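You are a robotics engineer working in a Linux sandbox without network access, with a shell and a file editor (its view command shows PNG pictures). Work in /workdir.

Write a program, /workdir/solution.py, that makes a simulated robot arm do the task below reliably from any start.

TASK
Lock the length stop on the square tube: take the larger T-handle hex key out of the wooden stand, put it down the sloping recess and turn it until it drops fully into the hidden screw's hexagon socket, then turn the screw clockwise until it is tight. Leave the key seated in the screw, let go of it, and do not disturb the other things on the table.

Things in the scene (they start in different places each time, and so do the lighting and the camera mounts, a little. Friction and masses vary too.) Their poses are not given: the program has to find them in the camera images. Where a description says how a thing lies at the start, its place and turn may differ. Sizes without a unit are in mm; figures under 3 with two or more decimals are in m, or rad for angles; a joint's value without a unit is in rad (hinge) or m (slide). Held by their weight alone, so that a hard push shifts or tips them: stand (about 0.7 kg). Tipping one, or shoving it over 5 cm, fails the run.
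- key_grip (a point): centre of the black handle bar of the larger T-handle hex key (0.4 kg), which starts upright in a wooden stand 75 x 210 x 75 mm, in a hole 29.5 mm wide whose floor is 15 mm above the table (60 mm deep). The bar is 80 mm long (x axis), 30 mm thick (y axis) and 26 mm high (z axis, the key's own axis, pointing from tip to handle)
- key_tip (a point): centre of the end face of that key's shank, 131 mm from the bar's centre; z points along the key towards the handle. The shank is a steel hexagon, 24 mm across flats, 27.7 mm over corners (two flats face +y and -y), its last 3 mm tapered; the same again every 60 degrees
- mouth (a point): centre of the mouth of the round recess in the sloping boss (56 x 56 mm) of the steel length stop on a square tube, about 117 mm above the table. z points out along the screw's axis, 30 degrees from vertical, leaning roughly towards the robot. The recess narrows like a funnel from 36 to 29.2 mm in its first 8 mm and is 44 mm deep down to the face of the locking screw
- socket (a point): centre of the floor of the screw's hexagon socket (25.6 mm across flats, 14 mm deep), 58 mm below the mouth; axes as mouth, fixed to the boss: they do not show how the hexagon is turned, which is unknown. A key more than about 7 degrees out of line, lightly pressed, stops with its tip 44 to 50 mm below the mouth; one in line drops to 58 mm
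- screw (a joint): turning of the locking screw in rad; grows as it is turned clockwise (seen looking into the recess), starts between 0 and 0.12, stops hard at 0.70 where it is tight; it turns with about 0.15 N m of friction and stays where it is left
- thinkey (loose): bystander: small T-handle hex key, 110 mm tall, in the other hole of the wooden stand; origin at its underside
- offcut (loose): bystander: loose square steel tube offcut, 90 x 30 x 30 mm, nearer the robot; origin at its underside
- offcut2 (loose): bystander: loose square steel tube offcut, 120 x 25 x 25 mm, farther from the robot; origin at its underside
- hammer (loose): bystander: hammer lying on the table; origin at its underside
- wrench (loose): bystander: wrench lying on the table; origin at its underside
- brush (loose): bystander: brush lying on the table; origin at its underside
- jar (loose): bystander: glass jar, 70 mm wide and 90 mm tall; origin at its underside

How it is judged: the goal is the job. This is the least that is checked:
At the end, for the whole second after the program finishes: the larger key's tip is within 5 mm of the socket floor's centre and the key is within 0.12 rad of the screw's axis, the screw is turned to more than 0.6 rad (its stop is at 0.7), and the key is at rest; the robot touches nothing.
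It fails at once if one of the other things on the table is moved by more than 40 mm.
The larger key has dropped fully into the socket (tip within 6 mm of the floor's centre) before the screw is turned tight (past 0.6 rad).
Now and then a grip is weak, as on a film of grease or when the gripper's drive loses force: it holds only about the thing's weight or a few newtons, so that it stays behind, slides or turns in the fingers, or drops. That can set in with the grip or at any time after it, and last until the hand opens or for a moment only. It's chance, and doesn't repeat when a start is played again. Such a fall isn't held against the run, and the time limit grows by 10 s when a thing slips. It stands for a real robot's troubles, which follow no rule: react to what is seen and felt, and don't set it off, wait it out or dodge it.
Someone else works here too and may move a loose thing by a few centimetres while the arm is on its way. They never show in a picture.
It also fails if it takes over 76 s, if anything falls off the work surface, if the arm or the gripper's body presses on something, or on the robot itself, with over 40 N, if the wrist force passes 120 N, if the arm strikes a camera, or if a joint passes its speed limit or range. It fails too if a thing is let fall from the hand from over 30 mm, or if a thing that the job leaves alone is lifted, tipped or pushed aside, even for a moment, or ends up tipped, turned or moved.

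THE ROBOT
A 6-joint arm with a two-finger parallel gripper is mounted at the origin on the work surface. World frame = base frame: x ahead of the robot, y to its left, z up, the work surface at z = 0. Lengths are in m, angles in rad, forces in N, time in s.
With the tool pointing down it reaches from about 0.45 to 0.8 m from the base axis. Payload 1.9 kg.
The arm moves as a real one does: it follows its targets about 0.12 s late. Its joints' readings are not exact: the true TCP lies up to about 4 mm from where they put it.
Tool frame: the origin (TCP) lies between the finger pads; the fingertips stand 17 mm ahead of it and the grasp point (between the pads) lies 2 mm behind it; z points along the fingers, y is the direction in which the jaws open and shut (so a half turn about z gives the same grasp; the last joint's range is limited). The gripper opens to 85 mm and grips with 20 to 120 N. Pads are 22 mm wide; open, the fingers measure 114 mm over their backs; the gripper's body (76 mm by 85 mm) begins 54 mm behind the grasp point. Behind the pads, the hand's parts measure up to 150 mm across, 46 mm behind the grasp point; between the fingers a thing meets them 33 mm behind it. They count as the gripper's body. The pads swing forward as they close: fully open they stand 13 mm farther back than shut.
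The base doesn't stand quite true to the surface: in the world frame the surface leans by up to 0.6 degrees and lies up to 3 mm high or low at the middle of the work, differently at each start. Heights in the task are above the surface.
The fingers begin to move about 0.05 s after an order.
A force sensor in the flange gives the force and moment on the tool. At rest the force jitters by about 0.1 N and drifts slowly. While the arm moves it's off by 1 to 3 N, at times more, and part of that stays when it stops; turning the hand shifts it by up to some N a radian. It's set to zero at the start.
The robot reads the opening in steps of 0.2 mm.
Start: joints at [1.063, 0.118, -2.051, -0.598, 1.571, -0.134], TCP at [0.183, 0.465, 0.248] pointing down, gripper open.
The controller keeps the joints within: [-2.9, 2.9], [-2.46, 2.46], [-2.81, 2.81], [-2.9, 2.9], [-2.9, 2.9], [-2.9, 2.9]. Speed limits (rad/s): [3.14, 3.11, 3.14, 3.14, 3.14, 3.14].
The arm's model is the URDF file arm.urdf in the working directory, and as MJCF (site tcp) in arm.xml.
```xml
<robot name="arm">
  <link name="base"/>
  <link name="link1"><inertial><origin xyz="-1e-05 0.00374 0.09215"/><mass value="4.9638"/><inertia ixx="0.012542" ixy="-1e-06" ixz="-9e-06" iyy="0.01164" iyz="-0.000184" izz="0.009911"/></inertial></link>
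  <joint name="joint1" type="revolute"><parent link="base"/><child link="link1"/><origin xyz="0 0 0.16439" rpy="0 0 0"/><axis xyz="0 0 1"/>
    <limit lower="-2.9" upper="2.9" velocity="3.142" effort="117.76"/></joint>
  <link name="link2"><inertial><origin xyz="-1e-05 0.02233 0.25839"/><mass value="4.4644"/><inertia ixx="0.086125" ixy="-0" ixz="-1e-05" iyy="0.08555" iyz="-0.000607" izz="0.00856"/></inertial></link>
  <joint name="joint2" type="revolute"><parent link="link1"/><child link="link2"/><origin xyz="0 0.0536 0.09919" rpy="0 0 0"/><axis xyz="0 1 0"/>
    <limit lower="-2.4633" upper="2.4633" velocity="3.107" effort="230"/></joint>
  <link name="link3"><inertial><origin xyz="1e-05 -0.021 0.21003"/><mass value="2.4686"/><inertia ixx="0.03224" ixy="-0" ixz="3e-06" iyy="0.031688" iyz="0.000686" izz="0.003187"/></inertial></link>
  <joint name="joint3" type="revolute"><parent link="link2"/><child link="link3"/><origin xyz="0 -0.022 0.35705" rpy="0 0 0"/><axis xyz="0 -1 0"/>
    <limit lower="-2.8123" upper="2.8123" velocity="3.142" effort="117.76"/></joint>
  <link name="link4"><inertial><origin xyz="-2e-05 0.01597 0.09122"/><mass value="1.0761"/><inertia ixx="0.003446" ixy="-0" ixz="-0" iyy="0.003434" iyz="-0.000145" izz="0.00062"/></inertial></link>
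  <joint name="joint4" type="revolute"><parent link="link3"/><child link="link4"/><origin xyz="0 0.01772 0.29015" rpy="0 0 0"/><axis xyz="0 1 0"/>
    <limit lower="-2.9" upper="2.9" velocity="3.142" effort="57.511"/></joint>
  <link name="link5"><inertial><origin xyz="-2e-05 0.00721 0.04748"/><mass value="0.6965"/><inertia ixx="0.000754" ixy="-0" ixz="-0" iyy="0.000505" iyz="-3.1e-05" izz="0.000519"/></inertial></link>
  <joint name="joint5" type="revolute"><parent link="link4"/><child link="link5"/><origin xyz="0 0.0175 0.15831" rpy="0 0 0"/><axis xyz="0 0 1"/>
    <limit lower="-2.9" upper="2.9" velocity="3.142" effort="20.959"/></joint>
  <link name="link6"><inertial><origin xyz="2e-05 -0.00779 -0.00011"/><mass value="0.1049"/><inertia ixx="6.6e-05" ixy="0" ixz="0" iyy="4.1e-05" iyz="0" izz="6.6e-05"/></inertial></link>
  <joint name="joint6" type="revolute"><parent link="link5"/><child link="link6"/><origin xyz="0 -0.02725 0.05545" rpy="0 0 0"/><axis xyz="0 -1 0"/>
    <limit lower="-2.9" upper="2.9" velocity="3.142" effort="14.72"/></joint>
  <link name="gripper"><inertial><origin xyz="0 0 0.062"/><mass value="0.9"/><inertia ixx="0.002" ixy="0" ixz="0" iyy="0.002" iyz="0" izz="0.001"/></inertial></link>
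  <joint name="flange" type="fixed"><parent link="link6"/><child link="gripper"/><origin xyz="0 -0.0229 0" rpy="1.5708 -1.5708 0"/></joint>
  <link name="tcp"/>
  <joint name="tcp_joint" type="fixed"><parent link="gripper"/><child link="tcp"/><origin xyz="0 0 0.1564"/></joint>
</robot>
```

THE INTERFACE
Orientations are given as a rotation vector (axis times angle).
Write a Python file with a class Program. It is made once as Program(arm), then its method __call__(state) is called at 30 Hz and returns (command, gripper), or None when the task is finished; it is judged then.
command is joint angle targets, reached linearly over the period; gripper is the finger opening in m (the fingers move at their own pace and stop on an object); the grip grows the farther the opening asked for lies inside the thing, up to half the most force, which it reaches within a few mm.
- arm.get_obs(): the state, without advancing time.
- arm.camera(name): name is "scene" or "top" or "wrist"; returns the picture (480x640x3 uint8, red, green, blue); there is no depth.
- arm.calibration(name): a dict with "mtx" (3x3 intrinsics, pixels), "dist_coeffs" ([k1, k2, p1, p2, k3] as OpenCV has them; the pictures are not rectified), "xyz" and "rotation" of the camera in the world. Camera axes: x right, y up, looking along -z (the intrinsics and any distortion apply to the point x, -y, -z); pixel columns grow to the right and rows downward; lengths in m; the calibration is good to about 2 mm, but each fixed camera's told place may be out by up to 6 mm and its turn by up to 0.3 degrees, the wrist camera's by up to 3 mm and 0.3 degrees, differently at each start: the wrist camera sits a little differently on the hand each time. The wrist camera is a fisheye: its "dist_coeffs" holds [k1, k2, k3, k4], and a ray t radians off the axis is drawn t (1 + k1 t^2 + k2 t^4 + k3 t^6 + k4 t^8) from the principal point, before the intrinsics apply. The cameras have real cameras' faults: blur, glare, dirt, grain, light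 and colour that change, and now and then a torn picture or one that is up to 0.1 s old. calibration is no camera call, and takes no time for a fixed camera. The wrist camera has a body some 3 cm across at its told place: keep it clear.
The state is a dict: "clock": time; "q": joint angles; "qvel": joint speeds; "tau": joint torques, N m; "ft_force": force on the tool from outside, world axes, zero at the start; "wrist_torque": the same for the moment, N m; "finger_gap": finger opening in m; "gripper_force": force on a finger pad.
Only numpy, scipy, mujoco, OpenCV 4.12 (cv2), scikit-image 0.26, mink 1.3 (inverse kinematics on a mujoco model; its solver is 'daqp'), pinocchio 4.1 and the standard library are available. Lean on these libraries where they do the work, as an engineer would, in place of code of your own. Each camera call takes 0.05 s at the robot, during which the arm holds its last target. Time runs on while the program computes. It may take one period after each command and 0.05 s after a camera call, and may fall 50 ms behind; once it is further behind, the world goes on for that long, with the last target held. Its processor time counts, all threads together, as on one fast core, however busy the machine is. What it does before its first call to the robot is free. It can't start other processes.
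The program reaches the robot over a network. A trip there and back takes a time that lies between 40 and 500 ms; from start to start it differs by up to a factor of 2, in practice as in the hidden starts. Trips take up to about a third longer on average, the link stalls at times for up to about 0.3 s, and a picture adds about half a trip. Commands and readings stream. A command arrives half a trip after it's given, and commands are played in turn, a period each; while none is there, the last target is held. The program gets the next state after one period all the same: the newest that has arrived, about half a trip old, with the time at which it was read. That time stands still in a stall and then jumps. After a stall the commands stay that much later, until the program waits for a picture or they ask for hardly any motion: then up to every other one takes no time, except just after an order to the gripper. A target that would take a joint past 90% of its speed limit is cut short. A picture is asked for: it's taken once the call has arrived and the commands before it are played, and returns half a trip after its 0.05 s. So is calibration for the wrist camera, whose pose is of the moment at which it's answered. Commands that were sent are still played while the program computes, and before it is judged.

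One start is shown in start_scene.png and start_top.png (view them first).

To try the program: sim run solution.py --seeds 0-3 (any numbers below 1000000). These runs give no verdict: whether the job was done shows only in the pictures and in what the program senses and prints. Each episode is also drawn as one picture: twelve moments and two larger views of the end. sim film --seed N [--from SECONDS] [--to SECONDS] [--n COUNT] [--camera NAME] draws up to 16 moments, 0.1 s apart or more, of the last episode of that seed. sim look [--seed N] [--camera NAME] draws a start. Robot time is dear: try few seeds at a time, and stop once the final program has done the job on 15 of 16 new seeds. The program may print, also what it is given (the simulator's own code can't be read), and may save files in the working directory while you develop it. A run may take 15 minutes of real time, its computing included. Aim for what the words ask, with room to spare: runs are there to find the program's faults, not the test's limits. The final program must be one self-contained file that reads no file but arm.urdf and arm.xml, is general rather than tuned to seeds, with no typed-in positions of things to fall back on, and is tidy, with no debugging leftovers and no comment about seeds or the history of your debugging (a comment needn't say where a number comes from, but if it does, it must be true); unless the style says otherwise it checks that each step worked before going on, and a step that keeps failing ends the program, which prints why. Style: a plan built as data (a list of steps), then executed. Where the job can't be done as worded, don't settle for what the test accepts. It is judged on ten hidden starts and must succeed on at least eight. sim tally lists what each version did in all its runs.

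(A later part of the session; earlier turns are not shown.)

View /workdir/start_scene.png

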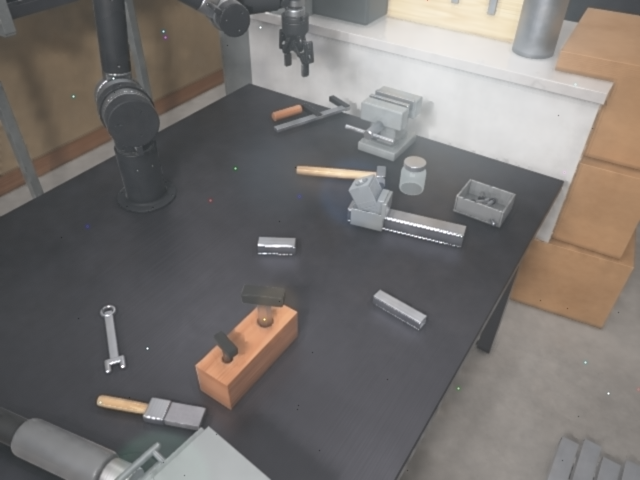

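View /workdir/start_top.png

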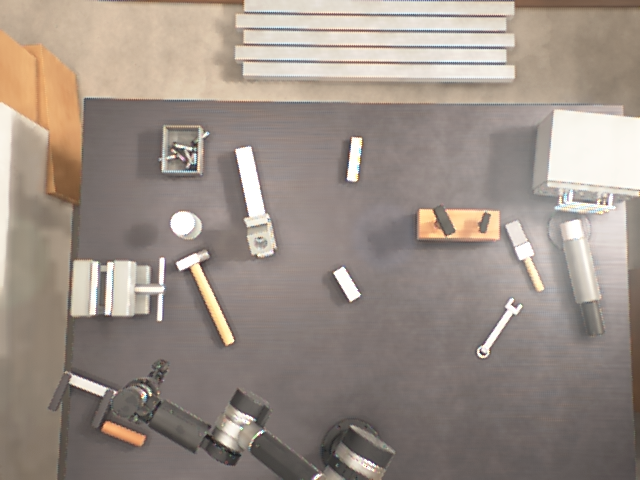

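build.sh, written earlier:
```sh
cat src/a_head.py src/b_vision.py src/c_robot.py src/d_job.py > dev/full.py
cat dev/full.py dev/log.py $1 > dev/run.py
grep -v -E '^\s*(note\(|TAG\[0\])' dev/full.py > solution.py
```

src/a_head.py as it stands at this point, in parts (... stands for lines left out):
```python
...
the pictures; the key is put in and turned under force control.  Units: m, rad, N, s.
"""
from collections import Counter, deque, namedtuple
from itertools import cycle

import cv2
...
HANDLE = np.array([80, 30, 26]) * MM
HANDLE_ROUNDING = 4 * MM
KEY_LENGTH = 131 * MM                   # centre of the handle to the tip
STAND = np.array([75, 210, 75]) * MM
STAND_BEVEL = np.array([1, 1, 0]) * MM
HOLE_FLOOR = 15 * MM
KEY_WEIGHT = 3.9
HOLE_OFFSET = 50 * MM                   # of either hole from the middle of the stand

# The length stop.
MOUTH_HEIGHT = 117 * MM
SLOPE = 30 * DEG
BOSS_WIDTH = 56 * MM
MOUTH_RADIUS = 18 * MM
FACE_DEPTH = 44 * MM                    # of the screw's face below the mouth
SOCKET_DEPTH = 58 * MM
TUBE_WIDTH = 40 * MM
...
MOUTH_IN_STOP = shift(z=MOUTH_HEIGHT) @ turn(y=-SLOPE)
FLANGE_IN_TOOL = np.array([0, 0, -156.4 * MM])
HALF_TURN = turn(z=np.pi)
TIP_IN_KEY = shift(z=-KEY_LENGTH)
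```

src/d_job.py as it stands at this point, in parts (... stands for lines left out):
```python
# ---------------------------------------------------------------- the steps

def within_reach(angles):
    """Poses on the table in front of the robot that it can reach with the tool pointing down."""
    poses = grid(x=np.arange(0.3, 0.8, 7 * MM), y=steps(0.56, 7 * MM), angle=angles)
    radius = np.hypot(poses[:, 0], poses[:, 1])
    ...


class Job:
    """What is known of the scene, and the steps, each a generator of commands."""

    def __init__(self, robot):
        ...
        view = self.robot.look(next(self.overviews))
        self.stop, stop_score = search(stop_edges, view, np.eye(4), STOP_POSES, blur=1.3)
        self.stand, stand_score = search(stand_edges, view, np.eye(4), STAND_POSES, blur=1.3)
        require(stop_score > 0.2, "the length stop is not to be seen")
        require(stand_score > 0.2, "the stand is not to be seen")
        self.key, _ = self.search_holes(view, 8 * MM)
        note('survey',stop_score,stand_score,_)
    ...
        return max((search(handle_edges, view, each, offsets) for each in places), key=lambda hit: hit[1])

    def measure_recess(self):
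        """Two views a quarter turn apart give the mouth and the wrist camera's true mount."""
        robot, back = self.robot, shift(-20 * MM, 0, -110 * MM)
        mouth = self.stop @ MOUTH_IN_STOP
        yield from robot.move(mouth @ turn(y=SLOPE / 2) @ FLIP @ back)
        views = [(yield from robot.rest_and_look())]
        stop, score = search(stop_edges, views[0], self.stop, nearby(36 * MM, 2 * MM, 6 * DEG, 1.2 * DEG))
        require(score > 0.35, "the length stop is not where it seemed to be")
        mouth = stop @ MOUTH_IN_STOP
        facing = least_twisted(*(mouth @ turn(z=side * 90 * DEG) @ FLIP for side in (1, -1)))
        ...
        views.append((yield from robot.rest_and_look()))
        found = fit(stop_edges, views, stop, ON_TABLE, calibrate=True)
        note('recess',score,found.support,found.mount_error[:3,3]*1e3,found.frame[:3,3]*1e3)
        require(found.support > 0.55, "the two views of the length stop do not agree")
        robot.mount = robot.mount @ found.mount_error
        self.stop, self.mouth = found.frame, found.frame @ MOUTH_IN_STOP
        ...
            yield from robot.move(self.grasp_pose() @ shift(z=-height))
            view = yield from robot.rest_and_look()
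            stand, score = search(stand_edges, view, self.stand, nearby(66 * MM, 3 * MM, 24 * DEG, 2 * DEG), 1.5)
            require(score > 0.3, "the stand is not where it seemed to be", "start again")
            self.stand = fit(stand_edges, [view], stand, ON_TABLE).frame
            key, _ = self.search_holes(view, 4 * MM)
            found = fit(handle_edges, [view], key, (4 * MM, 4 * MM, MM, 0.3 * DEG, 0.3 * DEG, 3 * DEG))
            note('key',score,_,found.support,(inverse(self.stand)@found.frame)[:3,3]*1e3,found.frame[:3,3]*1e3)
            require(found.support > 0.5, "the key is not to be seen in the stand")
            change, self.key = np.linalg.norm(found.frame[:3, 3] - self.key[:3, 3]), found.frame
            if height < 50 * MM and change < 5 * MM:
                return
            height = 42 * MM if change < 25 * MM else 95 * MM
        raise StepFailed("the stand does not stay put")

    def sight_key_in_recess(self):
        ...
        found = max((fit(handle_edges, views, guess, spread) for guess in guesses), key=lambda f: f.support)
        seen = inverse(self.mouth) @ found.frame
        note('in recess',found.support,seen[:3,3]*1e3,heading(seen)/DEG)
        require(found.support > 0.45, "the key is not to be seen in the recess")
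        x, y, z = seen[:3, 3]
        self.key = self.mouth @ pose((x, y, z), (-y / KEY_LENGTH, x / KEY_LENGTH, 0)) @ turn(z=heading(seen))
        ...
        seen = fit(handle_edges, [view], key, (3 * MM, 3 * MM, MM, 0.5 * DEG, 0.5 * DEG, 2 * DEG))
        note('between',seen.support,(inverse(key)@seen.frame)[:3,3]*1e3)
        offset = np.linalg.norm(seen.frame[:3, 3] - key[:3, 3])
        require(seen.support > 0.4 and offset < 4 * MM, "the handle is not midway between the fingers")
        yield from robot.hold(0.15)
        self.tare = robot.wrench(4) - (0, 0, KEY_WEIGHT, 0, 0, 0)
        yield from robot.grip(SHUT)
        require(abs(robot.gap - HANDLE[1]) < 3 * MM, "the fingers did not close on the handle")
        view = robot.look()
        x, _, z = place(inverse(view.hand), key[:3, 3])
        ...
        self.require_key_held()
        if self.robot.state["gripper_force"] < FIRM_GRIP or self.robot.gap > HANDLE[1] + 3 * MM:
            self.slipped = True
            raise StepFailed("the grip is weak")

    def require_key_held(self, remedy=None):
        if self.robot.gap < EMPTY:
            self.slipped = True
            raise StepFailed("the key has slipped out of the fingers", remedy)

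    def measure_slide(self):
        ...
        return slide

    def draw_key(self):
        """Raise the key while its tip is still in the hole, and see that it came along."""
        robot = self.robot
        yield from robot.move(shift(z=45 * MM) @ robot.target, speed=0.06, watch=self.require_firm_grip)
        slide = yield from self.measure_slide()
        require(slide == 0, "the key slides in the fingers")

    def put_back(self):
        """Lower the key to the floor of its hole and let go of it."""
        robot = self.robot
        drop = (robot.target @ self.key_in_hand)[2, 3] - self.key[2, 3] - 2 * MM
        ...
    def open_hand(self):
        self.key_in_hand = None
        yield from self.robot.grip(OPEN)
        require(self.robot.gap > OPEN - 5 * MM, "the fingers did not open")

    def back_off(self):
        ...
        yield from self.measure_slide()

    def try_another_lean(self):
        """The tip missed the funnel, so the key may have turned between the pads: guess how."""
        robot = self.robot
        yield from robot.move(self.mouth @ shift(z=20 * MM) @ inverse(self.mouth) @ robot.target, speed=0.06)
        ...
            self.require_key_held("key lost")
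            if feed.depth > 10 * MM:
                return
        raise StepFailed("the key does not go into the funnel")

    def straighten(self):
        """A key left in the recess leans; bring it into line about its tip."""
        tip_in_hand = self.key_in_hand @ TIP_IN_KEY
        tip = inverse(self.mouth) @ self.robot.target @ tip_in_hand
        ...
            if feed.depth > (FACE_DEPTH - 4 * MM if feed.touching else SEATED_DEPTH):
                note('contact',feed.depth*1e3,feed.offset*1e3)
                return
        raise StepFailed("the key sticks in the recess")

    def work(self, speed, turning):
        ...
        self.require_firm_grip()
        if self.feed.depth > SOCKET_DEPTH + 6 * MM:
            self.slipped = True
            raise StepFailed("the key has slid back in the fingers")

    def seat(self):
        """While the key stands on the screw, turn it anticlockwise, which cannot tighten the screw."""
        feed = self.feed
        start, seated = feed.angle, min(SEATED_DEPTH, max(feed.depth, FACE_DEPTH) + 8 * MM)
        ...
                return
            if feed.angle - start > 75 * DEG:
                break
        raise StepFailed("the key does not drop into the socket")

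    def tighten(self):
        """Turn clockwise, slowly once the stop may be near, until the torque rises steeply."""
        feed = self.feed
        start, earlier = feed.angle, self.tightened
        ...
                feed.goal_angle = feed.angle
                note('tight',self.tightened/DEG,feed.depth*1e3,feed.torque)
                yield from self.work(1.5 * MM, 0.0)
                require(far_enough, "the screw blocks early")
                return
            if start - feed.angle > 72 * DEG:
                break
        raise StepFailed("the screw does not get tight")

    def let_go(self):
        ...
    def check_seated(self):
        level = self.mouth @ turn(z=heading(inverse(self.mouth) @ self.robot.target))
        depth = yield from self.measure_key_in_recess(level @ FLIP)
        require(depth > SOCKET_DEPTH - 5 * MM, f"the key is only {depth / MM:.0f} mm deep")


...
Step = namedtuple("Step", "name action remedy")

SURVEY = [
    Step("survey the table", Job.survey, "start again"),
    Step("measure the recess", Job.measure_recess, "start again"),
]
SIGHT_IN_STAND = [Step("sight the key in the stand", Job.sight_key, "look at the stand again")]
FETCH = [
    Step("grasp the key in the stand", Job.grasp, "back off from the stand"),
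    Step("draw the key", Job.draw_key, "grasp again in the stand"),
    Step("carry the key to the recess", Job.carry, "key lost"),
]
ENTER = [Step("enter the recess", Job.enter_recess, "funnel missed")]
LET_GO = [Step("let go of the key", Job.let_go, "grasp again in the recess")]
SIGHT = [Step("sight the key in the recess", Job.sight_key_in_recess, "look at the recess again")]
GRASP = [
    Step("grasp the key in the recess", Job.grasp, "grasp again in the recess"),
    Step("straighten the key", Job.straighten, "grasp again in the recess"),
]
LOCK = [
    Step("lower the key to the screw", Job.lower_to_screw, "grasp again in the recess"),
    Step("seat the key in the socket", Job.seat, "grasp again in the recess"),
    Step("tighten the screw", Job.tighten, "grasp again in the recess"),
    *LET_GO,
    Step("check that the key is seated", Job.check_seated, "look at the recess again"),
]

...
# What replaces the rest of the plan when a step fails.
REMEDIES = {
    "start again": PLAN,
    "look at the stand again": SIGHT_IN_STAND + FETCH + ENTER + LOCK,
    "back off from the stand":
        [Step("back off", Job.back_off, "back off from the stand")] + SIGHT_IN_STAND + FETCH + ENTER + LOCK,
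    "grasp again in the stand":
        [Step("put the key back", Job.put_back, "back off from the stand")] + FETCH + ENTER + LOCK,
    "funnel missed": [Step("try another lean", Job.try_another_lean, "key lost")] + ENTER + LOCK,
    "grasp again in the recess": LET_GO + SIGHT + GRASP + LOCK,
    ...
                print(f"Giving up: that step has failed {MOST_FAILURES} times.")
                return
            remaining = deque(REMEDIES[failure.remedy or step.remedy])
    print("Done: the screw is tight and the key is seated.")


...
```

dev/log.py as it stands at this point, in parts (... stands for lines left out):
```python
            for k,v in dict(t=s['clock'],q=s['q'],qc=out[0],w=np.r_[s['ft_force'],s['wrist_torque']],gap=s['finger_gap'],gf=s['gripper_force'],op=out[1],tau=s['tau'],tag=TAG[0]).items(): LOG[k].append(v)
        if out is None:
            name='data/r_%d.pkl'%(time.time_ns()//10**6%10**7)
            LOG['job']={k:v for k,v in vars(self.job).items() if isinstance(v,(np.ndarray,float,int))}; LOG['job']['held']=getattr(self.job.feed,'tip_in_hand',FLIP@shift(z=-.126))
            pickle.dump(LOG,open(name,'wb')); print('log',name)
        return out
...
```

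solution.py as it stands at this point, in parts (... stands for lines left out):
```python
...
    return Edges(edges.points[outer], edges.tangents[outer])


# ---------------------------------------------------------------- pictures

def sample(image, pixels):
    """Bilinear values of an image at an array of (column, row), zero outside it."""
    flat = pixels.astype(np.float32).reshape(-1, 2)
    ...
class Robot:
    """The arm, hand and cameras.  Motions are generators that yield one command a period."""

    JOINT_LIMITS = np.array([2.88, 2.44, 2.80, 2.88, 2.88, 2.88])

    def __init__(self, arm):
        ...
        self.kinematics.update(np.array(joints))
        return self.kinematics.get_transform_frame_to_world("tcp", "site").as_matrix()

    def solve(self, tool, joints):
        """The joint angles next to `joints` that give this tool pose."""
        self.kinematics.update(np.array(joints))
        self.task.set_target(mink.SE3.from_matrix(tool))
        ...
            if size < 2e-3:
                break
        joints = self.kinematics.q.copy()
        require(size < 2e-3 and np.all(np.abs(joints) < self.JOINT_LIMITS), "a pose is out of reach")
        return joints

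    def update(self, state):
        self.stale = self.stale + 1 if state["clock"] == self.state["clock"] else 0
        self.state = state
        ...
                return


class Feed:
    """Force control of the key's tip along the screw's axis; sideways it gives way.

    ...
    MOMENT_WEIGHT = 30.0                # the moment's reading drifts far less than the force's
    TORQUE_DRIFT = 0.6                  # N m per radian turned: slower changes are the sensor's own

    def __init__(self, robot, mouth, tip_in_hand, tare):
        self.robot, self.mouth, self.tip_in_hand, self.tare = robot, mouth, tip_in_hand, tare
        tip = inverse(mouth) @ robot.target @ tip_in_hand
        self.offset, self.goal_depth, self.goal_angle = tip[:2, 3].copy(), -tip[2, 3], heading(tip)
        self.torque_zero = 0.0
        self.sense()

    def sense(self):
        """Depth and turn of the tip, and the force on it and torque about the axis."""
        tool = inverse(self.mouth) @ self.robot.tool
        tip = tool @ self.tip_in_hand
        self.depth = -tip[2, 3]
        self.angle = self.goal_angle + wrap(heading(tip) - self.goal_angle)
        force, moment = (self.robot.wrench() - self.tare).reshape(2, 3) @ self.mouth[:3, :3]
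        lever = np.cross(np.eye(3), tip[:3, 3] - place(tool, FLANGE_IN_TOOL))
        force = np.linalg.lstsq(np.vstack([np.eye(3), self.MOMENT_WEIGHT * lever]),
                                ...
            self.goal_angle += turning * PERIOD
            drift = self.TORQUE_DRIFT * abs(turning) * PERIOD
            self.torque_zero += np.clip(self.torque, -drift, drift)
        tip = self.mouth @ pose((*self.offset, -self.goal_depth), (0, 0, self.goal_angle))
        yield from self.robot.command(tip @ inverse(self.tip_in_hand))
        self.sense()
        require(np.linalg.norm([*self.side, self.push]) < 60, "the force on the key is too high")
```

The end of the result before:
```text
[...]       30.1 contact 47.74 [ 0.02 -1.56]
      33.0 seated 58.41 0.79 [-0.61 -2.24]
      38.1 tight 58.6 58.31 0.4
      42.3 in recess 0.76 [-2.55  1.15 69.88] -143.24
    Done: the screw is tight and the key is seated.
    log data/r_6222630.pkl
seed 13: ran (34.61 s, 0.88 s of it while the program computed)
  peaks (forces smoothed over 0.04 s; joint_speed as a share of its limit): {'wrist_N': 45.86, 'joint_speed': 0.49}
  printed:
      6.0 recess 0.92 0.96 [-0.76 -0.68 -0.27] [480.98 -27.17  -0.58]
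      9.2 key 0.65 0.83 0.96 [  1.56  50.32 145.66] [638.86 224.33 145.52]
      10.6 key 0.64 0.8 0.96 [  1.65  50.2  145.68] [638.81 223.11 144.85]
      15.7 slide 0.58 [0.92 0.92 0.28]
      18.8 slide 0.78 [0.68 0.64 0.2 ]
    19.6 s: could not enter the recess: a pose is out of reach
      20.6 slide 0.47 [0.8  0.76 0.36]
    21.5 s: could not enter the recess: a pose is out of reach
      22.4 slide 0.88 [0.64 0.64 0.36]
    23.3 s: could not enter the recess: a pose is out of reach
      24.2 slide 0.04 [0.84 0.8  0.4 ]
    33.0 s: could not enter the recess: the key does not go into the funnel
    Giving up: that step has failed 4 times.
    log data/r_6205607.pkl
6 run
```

```bash
cd /workdir; python - <<'E'
exec(open('dev/ed.py').read())
sub(A,"KEY_WEIGHT = 3.9\n","")
sub(A,"STAND = np","KEY_WEIGHT = 3.9\nSHANK_RADIUS = 13.85 * MM               # to a corner of the hexagon\nSHANK_GRASP = 48 * MM                   # from the handle's centre, where a fallen key is taken\nSTAND = np")
sub(A,"FACE_DEPTH = 44","FUNNEL_DEPTH = 8 * MM\nFACE_DEPTH = 44")
sub(A,"TIP_IN_KEY = shift(z=-KEY_LENGTH)\n","""TIP_IN_KEY = shift(z=-KEY_LENGTH)
# A key that rests on its handle's side and its tip, seen from the table under its shank (x: to the tip).
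LYING = shift(-SHANK_GRASP, 0, HANDLE[1] / 2) @ turn(z=-90 * DEG) @ turn(x=88.5 * DEG)
""")
sub(B,'''

# ---------------------------------------------------------------- pictures''','''

def key_edges(eye):
    """Outline of the whole key, seen from the side.  Origin: the handle's centre."""
    angle = np.arange(6) * 60 * DEG
    corners = SHANK_RADIUS * np.c_[np.cos(angle), np.sin(angle)]
    across = corners @ (-eye[1], eye[0])
    left, right = corners[across.argmin()], corners[across.argmax()]
    top, end = -HANDLE[2] / 2 - 3 * MM, 1.5 * MM - KEY_LENGTH
    return join(handle_edges(eye), polyline([(*left, top), (*left, end), (*right, end), (*right, top)], 4 * MM))


def lying_key_edges(eye):
    return moved(LYING, key_edges(place(inverse(LYING), eye)))


# ---------------------------------------------------------------- pictures''')
sub(C,"[2.88, 2.44, 2.80,","[2.88, 2.44, 2.79,")
sub(C,'''    def solve(self, tool, joints):
''','''    def solve(self, tool, joints, limits=JOINT_LIMITS):
''')
sub(C,"np.abs(joints) < self.JOINT_LIMITS)","np.abs(joints) < limits)")
sub(C,'''    def update(self, state):''','''    def wrist_height(self, joints):
        self.kinematics.update(np.array(joints))
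        return self.kinematics.get_transform_frame_to_world("link4", "body").translation()[2]

    def update(self, state):''')
sub(C,'''class Feed:''','''class Recess:
    """The way into the recess.

    Near the robot the elbow cannot fold enough to hold the key on the axis, so there it enters
    more upright by `lean`, which the bore's play allows, and straightens as it goes in.
    """

    def __init__(self, mouth, lean=0.0):
        self.mouth, self.lean = mouth, lean

    def tip_pose(self, depth, angle, offset=(0, 0)):
        lean = np.interp(depth, (FUNNEL_DEPTH, FACE_DEPTH + 6 * MM), (self.lean, 0))
        pivot = max(0, depth - FUNNEL_DEPTH) / 2
        return self.mouth @ pose((*offset, pivot - depth), (0, lean, 0)) @ pose((0, 0, -pivot), (0, 0, angle))


class Feed:''')
between(C,"    def __init__(self, robot, mouth, tip_in_hand, tare):","        self.sense()",'''    def __init__(self, robot, recess, tip_in_hand, tare, depth, angle):
        self.robot, self.recess, self.tip_in_hand, self.tare = robot, recess, tip_in_hand, tare
        self.offset, self.goal_depth, self.goal_angle = np.zeros(2), depth, angle
        self.torque_zero = 0.0
''')
sub(C,"tool = inverse(self.mouth) @ self.robot.tool","tool = inverse(self.recess.mouth) @ self.robot.tool")
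sub(C,"@ self.mouth[:3, :3]","@ self.recess.mouth[:3, :3]")
sub(C,"tip = self.mouth @ pose((*self.offset, -self.goal_depth), (0, 0, self.goal_angle))","tip = self.recess.tip_pose(self.goal_depth, self.goal_angle, self.offset)")
E
cat > src/d_job.py <<'E'


# ---------------------------------------------------------------- the steps

def within_reach(angles):
    """Poses on the table in front of the robot that it can reach with the tool pointing down."""
    poses = grid(x=np.arange(0.3, 0.8, 7 * MM), y=steps(0.56, 7 * MM), angle=angles)
    radius = np.hypot(poses[:, 0], poses[:, 1])
    return poses[(radius > 0.44) & (radius < 0.8) & (poses[:, 0] > np.abs(poses[:, 1]))]


def nearby(reach, step, angle_reach, angle_step):
    return grid(x=steps(reach, step), y=steps(reach, step), angle=steps(angle_reach, angle_step))


def ticks(seconds):
    return range(round(seconds / PERIOD))


def raised(tool, height):
    return shift(z=max(0, height - tool[2, 3])) @ tool


STOP_POSES = within_reach(steps(45 * DEG, 3 * DEG))
STAND_POSES = within_reach(steps(90 * DEG, 5 * DEG))
HANDLE_POSES_IN_RECESS = grid(steps(10 * MM, 2 * MM), steps(10 * MM, 2 * MM),
                              KEY_LENGTH - np.arange(13, 62, 3) * MM, steps(45 * DEG, 3 * DEG))
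ON_TABLE = (10 * MM, 10 * MM, 4 * MM, 0.3 * DEG, 0.3 * DEG, 3 * DEG)

WIDE, OPEN, NARROW, SHUT = 85 * MM, 70 * MM, 46 * MM, 12 * MM
EMPTY = 20 * MM                         # fingers nearer together than this hold no key
FIRM_GRIP = 45.0                        # a sound grip reads 60 N
GRASP_IN_KEY = shift(z=-5 * MM) @ FLIP
CLEAR_HEIGHT = 165 * MM                 # above everything in the middle of the table
STANDOFF = 55 * MM                      # of the key's tip from the mouth, after carrying
SEATED_DEPTH = 54 * MM
EASY_FOLD = 2.73                        # of the elbow, beyond which the key enters leaning
FOLD_PER_LEAN = 0.7

# Points on the hand, its fingers half open, and on its camera, in the tool's frame.
HAND_OUTLINE = MM * np.array(
    [(a * x, b * y, z) for a in (1, -1) for b in (1, 0, -1)
     for x, y, z in ((11, 31, 15), (14, 42, -20), (20, 64, -48), (38, 66, -75), (38, 43, -120))]
    + [(65 + x, y, -108) for x in (-17, 17) for y in (-20, 20)])


class Job:
    """What is known of the scene, and the steps, each a generator of commands."""

    def __init__(self, robot):
        self.robot, self.home = robot, robot.target
        self.overviews = cycle(["top", "top", "scene"])
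        self.twist_guesses = cycle(np.array([3.5, -7, 10.5, -7]) * DEG)
        self.stop = self.mouth = self.recess = self.stand = self.key = None
        self.key_in_hand = self.seen_in_hand = self.tare = self.feed = None
        self.entry_angle = 0.0
        self.tightened = 0.0            # how far the seated key has been turned clockwise
        self.slipped = False

    def time_left(self):
        return TIME_LIMIT + SLIP_ALLOWANCE * self.slipped - self.robot.state["clock"]

    # Finding things.

    def survey(self):
        if not np.allclose(self.robot.target, self.home):
            yield from self.robot.move(raised(self.robot.target, self.home[2, 3]), self.home)
        view = self.robot.look(next(self.overviews))
        self.stop, stop_score = search(stop_edges, view, np.eye(4), STOP_POSES, blur=1.3)
        self.stand, stand_score = search(stand_edges, view, np.eye(4), STAND_POSES, blur=1.3)
        require(stop_score > 0.2, "the length stop is not to be seen")
        require(stand_score > 0.2, "the stand is not to be seen")
        self.key, _ = self.search_holes(view, 8 * MM)
        note('survey',stop_score,stand_score,_)

    def search_holes(self, view, reach):
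        offsets = nearby(reach, 2 * MM, 90 * DEG, 3 * DEG)
        places = (self.stand @ shift(0, end * HOLE_OFFSET, HOLE_FLOOR + KEY_LENGTH) for end in (1, -1))
        return max((search(handle_edges, view, each, offsets) for each in places), key=lambda hit: hit[1])

    def update_stand(self, view):
        stand, score = search(stand_edges, view, self.stand, nearby(66 * MM, 3 * MM, 24 * DEG, 2 * DEG), 1.5)
        note('stand',score,(inverse(self.stand)@stand)[:2,3]*1e3)
        if score > 0.3:
            self.stand = fit(stand_edges, [view], stand, ON_TABLE).frame
        return score > 0.3

    def measure_recess(self):
        """Two views a quarter turn apart give the mouth and the wrist camera's true mount."""
        robot, back = self.robot, shift(-20 * MM, 0, -110 * MM)
        yield from robot.move(self.stop @ MOUTH_IN_STOP @ turn(y=20 * DEG) @ FLIP @ back)
        views = [(yield from robot.rest_and_look())]
        stop, score = search(stop_edges, views[0], self.stop, nearby(36 * MM, 2 * MM, 6 * DEG, 1.2 * DEG))
        require(score > 0.35, "the length stop is not where it seemed to be")
        recess = self.plan_entry(stop @ MOUTH_IN_STOP)
        yield from robot.move(recess.mouth @ turn(y=recess.lean) @ turn(z=self.entry_angle) @ FLIP @ back)
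        views.append((yield from robot.rest_and_look()))
        found = fit(stop_edges, views, stop, ON_TABLE, calibrate=True)
        note('recess',score,found.support,found.mount_error[:3,3]*1e3,found.frame[:3,3]*1e3,recess.lean/DEG)
        require(found.support > 0.55, "the two views of the length stop do not agree")
        robot.mount = robot.mount @ found.mount_error
        self.stop, self.mouth = found.frame, found.frame @ MOUTH_IN_STOP
        self.recess = Recess(self.mouth, recess.lean)

    def plan_entry(self, mouth):
        """The key enters with its bar level, so that its weight does not twist it between the pads."""
        facing = least_twisted(*(mouth @ turn(z=side * 90 * DEG) @ FLIP for side in (1, -1)))
        self.entry_angle = heading(inverse(mouth) @ facing)
        joints = self.robot.solve(facing @ shift(z=-KEY_LENGTH - 20 * MM), self.robot.joints, limits=np.inf)
        return Recess(mouth, np.clip((abs(joints[2]) - EASY_FOLD) / FOLD_PER_LEAN, 0, 12 * DEG))

    def grasp_pose(self):
        return least_twisted(self.key @ GRASP_IN_KEY, self.key @ HALF_TURN @ GRASP_IN_KEY)

    def sight_key_in_stand(self):
        """Close in on the key until a near view finds it where it was expected."""
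        robot, height = self.robot, 95 * MM
        robot.opening = OPEN
        for _ in range(5):
            yield from robot.move(self.grasp_pose() @ shift(z=-height))
            view = yield from robot.rest_and_look()
            require(self.update_stand(view), "the stand is not where it seemed to be", "start again")
            key, _ = self.search_holes(view, 4 * MM)
            found = fit(handle_edges, [view], key, (4 * MM, 4 * MM, MM, 0.3 * DEG, 0.3 * DEG, 3 * DEG))
            note('key',_,found.support,(inverse(self.stand)@found.frame)[:3,3]*1e3,found.frame[:3,3]*1e3)
            require(found.support > 0.5, "the key is not to be seen in the stand")
            change, self.key = np.linalg.norm(found.frame[:3, 3] - self.key[:3, 3]), found.frame
            if height < 50 * MM and change < 5 * MM:
                return
            height = 42 * MM if change < 25 * MM else 95 * MM
        raise StepFailed("the stand does not stay put")

    def over_handle(self, angle, lean):
        """Tool pose clear of a handle in the recess, more upright than the screw by `lean`."""
        height = place(inverse(self.mouth), self.key[:3, 3])[2]
        return self.mouth @ pose((0, 0, height), (0, lean, 0)) @ turn(z=angle) @ FLIP @ shift(z=-62 * MM)

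    def measure_key_in_recess(self, angle, leans):
        """Look at the handle from two sides, with the hand turned to `angle`; gives the tip's depth."""
        views = []
        for lean in leans:
            if not np.allclose(self.robot.target, self.over_handle(angle, lean), atol=2 * MM):
                yield from self.robot.move(self.over_handle(angle, lean))
            views.append((yield from self.robot.rest_and_look()))
        spread = (3 * MM, 3 * MM, 6 * MM, 2 * DEG, 2 * DEG, 3 * DEG)
        guesses = (search(handle_edges, view, self.mouth @ turn(z=angle), HANDLE_POSES_IN_RECESS)[0]
                   for view in views)
        found = max((fit(handle_edges, views, guess, spread) for guess in guesses), key=lambda f: f.support)
        seen = inverse(self.mouth) @ found.frame
        note('in recess',found.support,seen[:3,3]*1e3,heading(seen)/DEG)
        require(found.support > 0.45, "the key is not to be seen in the recess")
        x, y, z = seen[:3, 3]
        self.key = self.mouth @ pose((x, y, z), (-y / KEY_LENGTH, x / KEY_LENGTH, 0)) @ turn(z=heading(seen))
        return KEY_LENGTH - z

    def sight_key_in_recess(self):
        level = self.mouth @ turn(z=heading(inverse(self.mouth) @ self.key))
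        facing = least_twisted(level @ FLIP, level @ HALF_TURN @ FLIP)
        self.robot.opening = WIDE
        yield from self.measure_key_in_recess(heading(inverse(self.mouth) @ facing), (38 * DEG, 15 * DEG))

    # Holding the key.

    def require_key_held(self, remedy=None):
        if self.robot.gap < EMPTY:
            self.slipped = True
            raise StepFailed("the key has slipped out of the fingers", remedy)

    def require_not_dropped(self):
        self.require_key_held("key lost")

    def require_firm_grip(self):
        self.require_key_held()
        require(self.robot.state["gripper_force"] > FIRM_GRIP and self.robot.gap < HANDLE[1] + 3 * MM,
                "the grip is weak")

    def grasp(self):
        robot = self.robot
        tool = min((self.key @ GRASP_IN_KEY, self.key @ HALF_TURN @ GRASP_IN_KEY),
                   key=lambda each: np.linalg.norm(rotvec_of(inverse(robot.target) @ each)))
        yield from robot.move(tool, speed=0.06, watch=robot.guard(15))
        view = yield from robot.rest_and_look()
        key = tool @ inverse(GRASP_IN_KEY)
        seen = fit(handle_edges, [view], key, (3 * MM, 3 * MM, MM, 0.5 * DEG, 0.5 * DEG, 2 * DEG))
        note('between',seen.support,(inverse(key)@seen.frame)[:3,3]*1e3)
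        offset = np.linalg.norm(seen.frame[:3, 3] - key[:3, 3])
        require(seen.support > 0.4 and offset < 4 * MM, "the handle is not midway between the fingers")
        yield from robot.hold(0.15)
        self.tare = robot.wrench(4) - (0, 0, KEY_WEIGHT, 0, 0, 0)
        yield from robot.grip(SHUT)
        require(abs(robot.gap - HANDLE[1]) < 3 * MM, "the fingers did not close on the handle")
        view = robot.look()
        x, _, z = place(inverse(view.hand), key[:3, 3])
        self.key_in_hand = shift(x, 0, z) @ FLIP
        spread = (2 * MM, MM, 0.05 * MM, 0.1 * DEG, 0.1 * DEG, DEG)
        seen = fit(handle_end_edges, [view], view.hand @ self.key_in_hand, spread)
        self.seen_in_hand = inverse(view.hand) @ seen.frame
        note('held',x*1e3,z*1e3,self.seen_in_hand[:3,3]*1e3,robot.gap,robot.state['gripper_force'])

    def measure_slide(self):
        """How far the handle has slid out of the fingers since the last picture; books the change."""
        view = yield from self.robot.rest_and_look()
        spread = (0.05 * MM, 0.3 * MM, 10 * MM, 0.1 * DEG, 0.1 * DEG, 0.3 * DEG)
        fits = [fit(handle_end_edges, [view], view.hand @ self.seen_in_hand @ shift(z=-guess), spread)
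                for guess in (0, 12 * MM, 24 * MM)]
        found = max(fits, key=lambda each: each.support + 0.1 * (each is fits[0]))
        slide = -(inverse(view.hand @ self.seen_in_hand) @ found.frame)[2, 3]
        note('slide',slide*1e3,np.array([f.support for f in fits]),self.robot.state['gripper_force'])
        if found.support < 0.5 or slide < 4 * MM:
            return 0.0
        self.slipped = True
        self.key_in_hand = self.key_in_hand @ shift(z=-slide)
        self.seen_in_hand = self.seen_in_hand @ shift(z=-slide)
        return slide

    def draw_key(self):
        """Raise the key while its tip is still in the hole, and see that it came along."""
        robot = self.robot
        yield from robot.move(shift(z=45 * MM) @ robot.target, speed=0.06, watch=self.require_firm_grip)
        slide = yield from self.measure_slide()
        self.require_firm_grip()
        require(slide == 0, "the key slides in the fingers")

    def put_back(self):
        """Lower the key to the floor of its hole and let go of it."""
        robot = self.robot
        drop = (robot.target @ self.key_in_hand)[2, 3] - self.key[2, 3] - 2 * MM
        if drop > 0 and robot.gap > EMPTY:
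            yield from robot.move(shift(z=-drop) @ robot.target, speed=0.06)
            yield from robot.hold(0.2)
        yield from self.open_hand(OPEN)

    def open_hand(self, opening):
        if self.key_in_hand is not None and self.robot.gap > EMPTY and self.feed:
            self.key = self.robot.tool @ self.key_in_hand
        self.key_in_hand = self.seen_in_hand = self.feed = None
        yield from self.robot.grip(opening)
        require(self.robot.gap > opening - 5 * MM, "the fingers did not open")

    def back_off(self):
        yield from self.open_hand(OPEN)
        yield from self.robot.move(raised(self.robot.target, self.key[2, 3] + 65 * MM), speed=0.12)

    def tool_for_tip(self, depth):
        return self.recess.tip_pose(depth, self.entry_angle) @ inverse(self.key_in_hand @ TIP_IN_KEY)

    def carry(self):
        robot = self.robot
        self.plan_entry(self.mouth)
        rise = max(0, CLEAR_HEIGHT - (robot.target @ self.key_in_hand @ TIP_IN_KEY)[2, 3])
        yield from robot.move(shift(z=rise) @ robot.target, self.tool_for_tip(-STANDOFF),
                              speed=0.2, watch=self.require_not_dropped)
        yield from self.measure_slide()

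    def try_another_twist(self):
        """The tip missed the funnel, so the key may have turned between the pads: guess how."""
        yield from self.robot.move(self.tool_for_tip(-20 * MM), speed=0.06, watch=self.require_not_dropped)
        if self.seen_in_hand is not None:
            yield from self.measure_slide()
        self.key_in_hand = turn(y=next(self.twist_guesses)) @ self.key_in_hand

    # Recovering a key that has fallen.

    def find_lost_key(self):
        """Look down on the place where the key was lost: it is in its hole, the recess or on the table."""
        robot = self.robot
        lost = robot.tool if self.key_in_hand is None else robot.tool @ self.key_in_hand @ TIP_IN_KEY
        radius, bearing = to_polar(lost)[:2]
        yield from self.open_hand(NARROW)
        overview = from_polar((np.clip(radius - 0.07, 0.47, 0.68), bearing, 0.29, 0, 0, 0))
        yield from robot.move(raised(robot.target, 0.27), overview)
        view = yield from robot.rest_and_look()
        self.update_stand(view)
        below = shift(*view.camera[:2, 3], self.stop[2, 3])
        lying, _ = search(lying_key_edges, view, below, nearby(0.21, 6 * MM, 180 * DEG, 6 * DEG), blur=2.0)
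        finds = {"table": search(lying_key_edges, view, lying, nearby(14 * MM, 2 * MM, 9 * DEG, 1.5 * DEG)),
                 "stand": self.search_holes(view, 4 * MM),
                 "recess": search(handle_edges, view, self.mouth @ turn(z=self.entry_angle), HANDLE_POSES_IN_RECESS)}
        where = max(finds, key=lambda name: finds[name][1])
        note('lost',where,np.array([f[1] for f in finds.values()]),finds['table'][0][:3,3],heading(finds['table'][0])/DEG)
        self.key, score = finds[where]
        require(score > 0.35, "the key is nowhere to be seen")
        require(where == "table", f"the key stands in the {where}", f"look at the {where} again")
        radius, bearing = to_polar(self.key)[:2]
        yield from robot.move(from_polar((np.clip(radius - 0.03, 0.45, 0.76), bearing, 0.2, 0, 0, 0)))
        near = yield from robot.rest_and_look()
        lying, _ = search(lying_key_edges, near, self.key, nearby(10 * MM, 2 * MM, 6 * DEG, 1.5 * DEG))
        found = fit(lying_key_edges, [view, near], lying, (5 * MM, 5 * MM, 2 * MM, 2 * DEG, 2 * DEG, 3 * DEG))
        note('lying',_,found.support,found.frame[:3,3]*1e3,rotvec_of(turn(z=-heading(found.frame))@found.frame)/DEG)
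        require(found.support > 0.45, "the key does not lie flat on the table")
        self.key = found.frame @ LYING

    def hand_is_clear(self, tool):
        """Whether the hand would miss the stand with the small key, the stop and the tube."""
        boxes = ((self.stand, (-41, -109, 0), (41, 109, 80)),
                 (self.stand, (-33, -83, 0), (33, 83, 130)),
                 (self.stop, (-30, -35, 0), (82, 35, 135)),
                 (self.stop, (0, -24, 0), (274, 24, 44)))
        for frame, low, high in boxes:
            points = place(inverse(frame) @ tool, HAND_OUTLINE) / MM
            if np.all((points > low) & (points < high), axis=1).any():
                return False
        return True

    def away_from_shank(self, tool):
        back = tool @ shift(z=-45 * MM)
        return back, shift(*self.mouth[:3, 2] * 85 * MM) @ back

    def plan_pick_up(self):
        """A grasp on the shank from which the arm can take the key into the recess and leave it there."""
        robot = self.robot
        for slant, spin, half in product((30, 15, 0), (0, 30, -30, 60, -60), (0, 180)):
            grasp = shift(z=-SHANK_GRASP) @ turn(x=(90 + slant) * DEG) @ turn(z=(90 - half) * DEG)
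            grasp = grasp @ shift(z=-(6 + slant / 8) * MM)
            tool, above = self.key @ grasp, self.key @ grasp @ shift(z=-45 * MM)
            self.key_in_hand, self.entry_angle = inverse(grasp), (spin - 90) * DEG
            if not (self.hand_is_clear(tool) and self.hand_is_clear(above)):
                continue
            try:
                *_, reached = robot.schedule([raised(above, 0.2), above, tool], 1.0)
                inside = self.tool_for_tip(FACE_DEPTH)
                robot.schedule([raised(tool, 0.24), self.tool_for_tip(-STANDOFF), inside,
                                *self.away_from_shank(inside)], 1.0, start=reached)
            except StepFailed:
                continue
            if robot.wrist_height(reached[1]) > 0.13:
                note('pick',slant,spin,half)
                return above, tool
        self.key_in_hand = None
        raise StepFailed("the hand cannot get at the key where it lies", "give up")

    def pick_up(self):
        robot = self.robot
        above, tool = self.plan_pick_up()
        yield from robot.move(raised(above, 0.2), above, speed=0.25)
        yield from robot.hold(0.3)
        yield from robot.move(tool, speed=0.04, watch=robot.guard(12))
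        yield from robot.hold(0.3)
        yield from robot.grip(SHUT)
        yield from robot.hold(0.3)
        note('shank',robot.gap*1e3,robot.state['gripper_force'],robot.wrench())
        require(abs(robot.gap - 2 * SHANK_RADIUS) < 2.5 * MM, "the fingers did not close on the shank")
        self.require_firm_grip()

    def carry_by_shank(self):
        yield from self.robot.move(raised(self.robot.target, 0.24), self.tool_for_tip(-STANDOFF),
                                   speed=0.2, watch=self.require_not_dropped)

    def let_go_of_shank(self):
        yield from self.open_hand(NARROW)
        yield from self.robot.move(*self.away_from_shank(self.robot.target), speed=0.12)

    # Working the screw.

    def start_feed(self, depth, angle):
        self.feed = Feed(self.robot, self.recess, self.key_in_hand @ TIP_IN_KEY, self.tare, depth, angle)

    def enter_recess(self):
        robot = self.robot
        yield from robot.move(self.tool_for_tip(-5 * MM), speed=0.08, watch=self.require_not_dropped)
        yield from robot.hold(0.2)
        self.tare = robot.wrench(4)
        self.start_feed(-5 * MM, self.entry_angle)
        for _ in ticks(6):
            yield from self.feed.step(8 * MM)
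            self.require_not_dropped()
            if self.feed.depth > FUNNEL_DEPTH + 3 * MM:
                return
        raise StepFailed("the key does not go into the funnel")

    def straighten(self):
        """A key left in the recess leans; bring it into line about its tip."""
        tip = inverse(self.mouth) @ self.robot.target @ self.key_in_hand @ TIP_IN_KEY
        depth, self.entry_angle = -tip[2, 3] - MM, heading(tip)
        self.start_feed(depth, self.entry_angle)
        self.require_firm_grip()
        yield from self.robot.move(self.tool_for_tip(depth), speed=0.015)
        yield from self.robot.hold(0.3)

    def lower_to_screw(self):
        feed = self.feed
        for _ in ticks(9):
            easy = feed.goal_depth < FACE_DEPTH - 2 * MM and np.linalg.norm(feed.side) < 5
            yield from feed.step(16 * MM if easy else 5 * MM)
            self.require_key_held()
            if feed.depth > (FACE_DEPTH - 4 * MM if feed.touching else SEATED_DEPTH):
                note('contact',feed.depth*1e3,feed.offset*1e3)
                return
        raise StepFailed("the key sticks in the recess")

    def work(self, speed, turning):
        yield from self.feed.step(speed, turning)
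        self.require_firm_grip()
        if self.feed.depth > SOCKET_DEPTH + 7 * MM:
            self.slipped = True
            raise StepFailed("the key has slid back in the fingers")

    def seat(self):
        """While the key stands on the screw, turn it anticlockwise, which cannot tighten the screw."""
        feed = self.feed
        start, seated = feed.angle, min(SEATED_DEPTH, max(feed.depth, FACE_DEPTH) + 8 * MM)
        resting = deque(maxlen=12)
        for _ in ticks(13):
            if feed.touching and feed.depth < seated - 2 * MM and feed.torque > -0.25:
                turning = 0.2
            else:
                turning = np.clip(feed.torque - np.clip(feed.torque, -0.1, 0.1), -0.2, 0.2)
            yield from self.work(5 * MM, turning)
            resting.append(feed.depth if feed.touching and abs(feed.torque) < 0.2 else 0.0)
            if len(resting) == resting.maxlen and min(resting) > max(seated, feed.depth - 0.5 * MM):
                note('seated',feed.depth*1e3,(feed.angle-start)/DEG,feed.offset*1e3)
                return
            if feed.angle - start > 75 * DEG:
                break
        raise StepFailed("the key does not drop into the socket")

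    def tighten(self):
        """Turn clockwise, slowly once the stop may be near, until the torque rises steeply."""
        feed = self.feed
        start, earlier = feed.angle, self.tightened
        for _ in ticks(12):
            yield from self.work(1.5 * MM, -0.4 if self.tightened < 21 * DEG else -0.15)
            self.tightened = earlier + start - feed.angle
            far_enough = self.tightened > 31 * DEG
            if feed.torque > (0.38 if far_enough else 0.8):
                feed.goal_angle = feed.angle
                note('tight',self.tightened/DEG,feed.depth*1e3,feed.torque)
                yield from self.work(1.5 * MM, 0.0)
                require(far_enough, "the screw blocks early")
                return
            if start - feed.angle > 72 * DEG:
                break
        raise StepFailed("the screw does not get tight")

    def hand_angle(self):
        return heading(inverse(self.mouth) @ self.robot.target)

    def let_go(self):
        yield from self.open_hand(WIDE)
        yield from self.robot.move(self.over_handle(self.hand_angle(), 15 * DEG), speed=0.1)

    def check_seated(self):
        depth = yield from self.measure_key_in_recess(self.hand_angle(), (15 * DEG, 38 * DEG))
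        require(depth > SOCKET_DEPTH - 5 * MM, f"the key is only {depth / MM:.0f} mm deep")


# ---------------------------------------------------------------- the plan

# `remedy` is taken when the step fails, provided that `reserve` seconds are left.
Step = namedtuple("Step", "name action remedy reserve", defaults=[-np.inf])

SURVEY = [
    Step("survey the table", Job.survey, "start again"),
    Step("measure the recess", Job.measure_recess, "start again"),
]
SIGHT = [Step("sight the key in the stand", Job.sight_key_in_stand, "look at the stand again")]
FETCH = [
    Step("grasp the key in the stand", Job.grasp, "back off from the stand"),
    Step("draw the key", Job.draw_key, "grasp again in the stand"),
    Step("carry the key to the recess", Job.carry, "give up"),
]
ENTER = [Step("enter the recess", Job.enter_recess, "funnel missed")]
LET_GO = [Step("let go of the key", Job.let_go, "grasp again in the recess")]
LOCK = [
    Step("lower the key to the screw", Job.lower_to_screw, "grasp again in the recess"),
    Step("seat the key in the socket", Job.seat, "grasp again in the recess"),
    Step("tighten the screw", Job.tighten, "grasp again in the recess"),
    *LET_GO,
    Step("check that the key is seated", Job.check_seated, "look at the recess again", reserve=20),
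]

PLAN = SURVEY + SIGHT + FETCH + ENTER + LOCK

RETAKE = [
    Step("sight the key in the recess", Job.sight_key_in_recess, "look at the recess again"),
    Step("grasp the key in the recess", Job.grasp, "grasp again in the recess"),
    Step("straighten the key", Job.straighten, "grasp again in the recess"),
]
PICK_UP = [
    Step("find the key on the table", Job.find_lost_key, "key lost"),
    Step("pick up the key", Job.pick_up, "key lost"),
    Step("carry the key by its shank", Job.carry_by_shank, "give up"),
]
ENTER_BY_SHANK = [
    Step("enter the recess by the shank", Job.enter_recess, "funnel missed by the shank"),
    Step("lower the key by its shank", Job.lower_to_screw, "let go of the shank"),
]
LET_GO_OF_SHANK = [Step("let go of the shank", Job.let_go_of_shank, "give up")]
TWIST = [Step("try another twist", Job.try_another_twist, "give up")]
BACK_OFF = [Step("back off", Job.back_off, "back off from the stand")]
PUT_BACK = [Step("put the key back", Job.put_back, "back off from the stand")]

# What replaces the rest of the plan when a step fails.
REMEDIES = {
    "start again": PLAN,
    "look at the stand again": SIGHT + FETCH + ENTER + LOCK,
    "back off from the stand": BACK_OFF + SIGHT + FETCH + ENTER + LOCK,
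    "grasp again in the stand": PUT_BACK + FETCH + ENTER + LOCK,
    "funnel missed": TWIST + ENTER + LOCK,
    "look at the recess again": RETAKE + LOCK,
    "grasp again in the recess": LET_GO + RETAKE + LOCK,
    "key lost": PICK_UP + ENTER_BY_SHANK + LET_GO_OF_SHANK + RETAKE + LOCK,
    "funnel missed by the shank": TWIST + ENTER_BY_SHANK + LET_GO_OF_SHANK + RETAKE + LOCK,
    "let go of the shank": LET_GO_OF_SHANK + RETAKE + LOCK,
    "give up": [],
}
MOST_FAILURES = 5


def execute(plan, job):
    remaining, failures = deque(plan), Counter()
    while remaining:
        step = remaining.popleft()
        TAG[0]=step.name
        try:
            for command in step.action(job):
                yield command
                require(job.key_in_hand is not None or job.time_left() > 1.5, "time is up", "give up")
        except StepFailed as failure:
            failures[step.name] += 1
            remaining = deque(REMEDIES[failure.remedy or step.remedy])
            print(f"{job.robot.state['clock']:.1f} s: could not {step.name}: {failure}.")
            if not remaining or failures[step.name] == MOST_FAILURES or job.time_left() < step.reserve:
                print(f"Giving up after {failures[step.name]} attempt(s) to {step.name}.")
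                return
    print("Done: the screw is tight and the key is seated.")


class Program:
    def __init__(self, arm):
        self.job = Job(Robot(arm))
        self.commands = execute(PLAN, self.job)

    def __call__(self, state):
        self.job.robot.update(state)
        return next(self.commands, None)
E
sed -i 's/^from itertools import cycle/from itertools import cycle, product/' src/a_head.py
python - <<'E'
s=open('dev/log.py').read()
s=s.replace("getattr(self.job.feed,'tip_in_hand',FLIP@shift(z=-.126))","FLIP@shift(z=-.126)")
open('dev/log.py','w').write(s)
E
cat > dev/t7.py <<'E'
import sys,time,pickle; sys.path.insert(0,'dev')
exec(open('dev/full.py').read()); note=lambda *a:None; TAG=['']
np.set_printoptions(precision=3,suppress=True,linewidth=170)
d=pickle.load(open('data/p0_0.pkl','rb'))
class Arm:
    def get_obs(s): return d['obs']
    def calibration(s,n): return d[n+'_cal']
def go(r,*g):
    c,t,(r.target,r.joints)=r.schedule(g,.3); return abs(r.joints[2])
rng=np.random.default_rng(0)
for x,y,yaw in [(.46,0,0),(.47,0,0),(.48,0,0),(.481,-.027,-.1),(.5,0,0),(.47,.1,.3),(.48,.33,-.3),(.48,-.33,.3),(.69,.33,0),(.69,-.33,.3),(.69,0,0),(.6,.33,.3),(.6,0,.22),(.6,0,-.22)]:
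    r=Robot(Arm()); j=Job(r); j.stop=pose((x,y,0),(0,0,yaw)); j.mouth=j.stop@MOUTH_IN_STOP; back=shift(-.02,0,-.11); out=[]
    try:
        out.append(go(r,j.mouth@turn(y=20*DEG)@FLIP@back)); j.recess=j.plan_entry(j.mouth)
        out.append(go(r,j.mouth@turn(y=j.recess.lean)@turn(z=j.entry_angle)@FLIP@back))
        j.key_in_hand=inverse(GRASP_IN_KEY)
        for dep in (-55,-20,-5,10,20,30,40,47): out.append(go(r,j.tool_for_tip(dep*MM)))
        a=j.entry_angle
        for da in (80,0,-75): j.entry_angle=a+da*DEG; go(r,j.tool_for_tip(.05)); out.append(r.joints[5])
        j.key=r.target@j.key_in_hand
        for l in (15,38): out.append(go(r,j.over_handle(j.hand_angle(),l*DEG)))
    except StepFailed as e: out.append(99)
    ok=0; j.stand=shift(5); t=time.time()
    if 99 not in out:
      for k in range(20):
        go_=from_polar((.55,0,.25,0,0,0)); r=j.robot=Robot(Arm()); go(r,go_)
        j.key=pose((rng.uniform(.48,.72),y+rng.choice([-1,1])*rng.uniform(.13,.2),0),(0,0,rng.uniform(-np.pi,np.pi)))@LYING
        try: j.plan_pick_up(); ok+=1
        except StepFailed: pass
    print((x,y,yaw),round(j.recess.lean/DEG,1),np.round(out,2),ok,round((time.time()-t)/20,2))
j.key=shift(.6,.3)@LYING; print(j.plan_pick_up()[1])
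E
sh build.sh; python dev/t7.py
```

```text
(0.46, 0, 0) 12.0 [ 2.51  2.63  2.57  2.6   2.61  2.63  2.7   2.75 99.  ] 0 0.0
(0.47, 0, 0) 10.4 [ 2.48  2.63  2.59  2.62  2.62  2.63  2.69  2.73  2.76  2.77 -0.    1.39  2.7   2.56  2.08] 20 0.02
(0.48, 0, 0) 7.6 [2.45 2.66 2.63 2.65 2.65 2.66 2.69 2.72 2.73 2.74 0.   1.4  2.71 2.54 2.05] 19 0.03
(0.481, -0.027, -0.1) 7.0 [2.45 2.66 2.64 2.66 2.66 2.67 2.69 2.71 2.72 2.73 0.06 1.45 2.76 2.53 2.05] 18 0.03
(0.5, 0, 0) 2.1 [2.4  2.69 2.71 2.71 2.7  2.69 2.69 2.69 2.68 2.67 0.01 1.41 2.72 2.48 1.99] 20 0.02
(0.47, 0.1, 0.3) 7.1 [ 2.45  2.67  2.63  2.66  2.66  2.67  2.7   2.72  2.73  2.74 -0.11  1.29  2.6   2.53  2.05] 20 0.03
(0.48, 0.33, -0.3) 0.0 [ 2.01  2.27  2.18  2.2   2.2   2.2   2.2   2.2   2.2   2.2  -2.04 -0.65  0.66  2.05  1.74] 17 0.03
(0.48, -0.33, 0.3) 0.0 [ 2.    2.26  2.14  2.18  2.19  2.2   2.2   2.2   2.2   2.2  -1.04  0.36  1.67  2.03  1.75] 20 0.02
(0.69, 0.33, 0) 0.0 [ 1.38  1.73  1.77  1.74  1.72  1.69  1.68  1.66  1.64  1.63 -2.58 -1.19  0.12  1.5   0.86] 18 0.06
(0.69, -0.33, 0.3) 0.0 [ 1.31  1.66  1.63  1.62  1.61  1.6   1.59  1.58  1.57  1.57 -0.75  0.65  1.96  1.4   0.88] 18 0.05
(0.69, 0, 0) 0.0 [1.74 2.04 2.14 2.1  2.08 2.05 2.04 2.02 2.   1.99 0.07 1.46 2.77 1.86 1.28] 18 0.05
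(0.6, 0.33, 0.3) 0.0 [ 1.76  2.03  2.14  2.1   2.08  2.06  2.04  2.02  2.01  1.99  0.29  1.69 99.  ] 0 0.0
(0.6, 0, 0.22) 0.0 [ 2.06  2.38  2.42  2.4   2.39  2.37  2.36  2.34  2.33  2.31 -0.2   1.19  2.5   2.16  1.66] 20 0.03
(0.6, 0, -0.22) 0.0 [ 2.07  2.33  2.42  2.39  2.38  2.36  2.34  2.33  2.31  2.3   0.3   1.69 99.  ] 0 0.0
[[ 0.972  0.     0.233  0.598]
 [-0.    -1.     0.     0.3  ]
 [ 0.233 -0.    -0.972  0.021]
 [ 0.     0.     0.     1.   ]]
```

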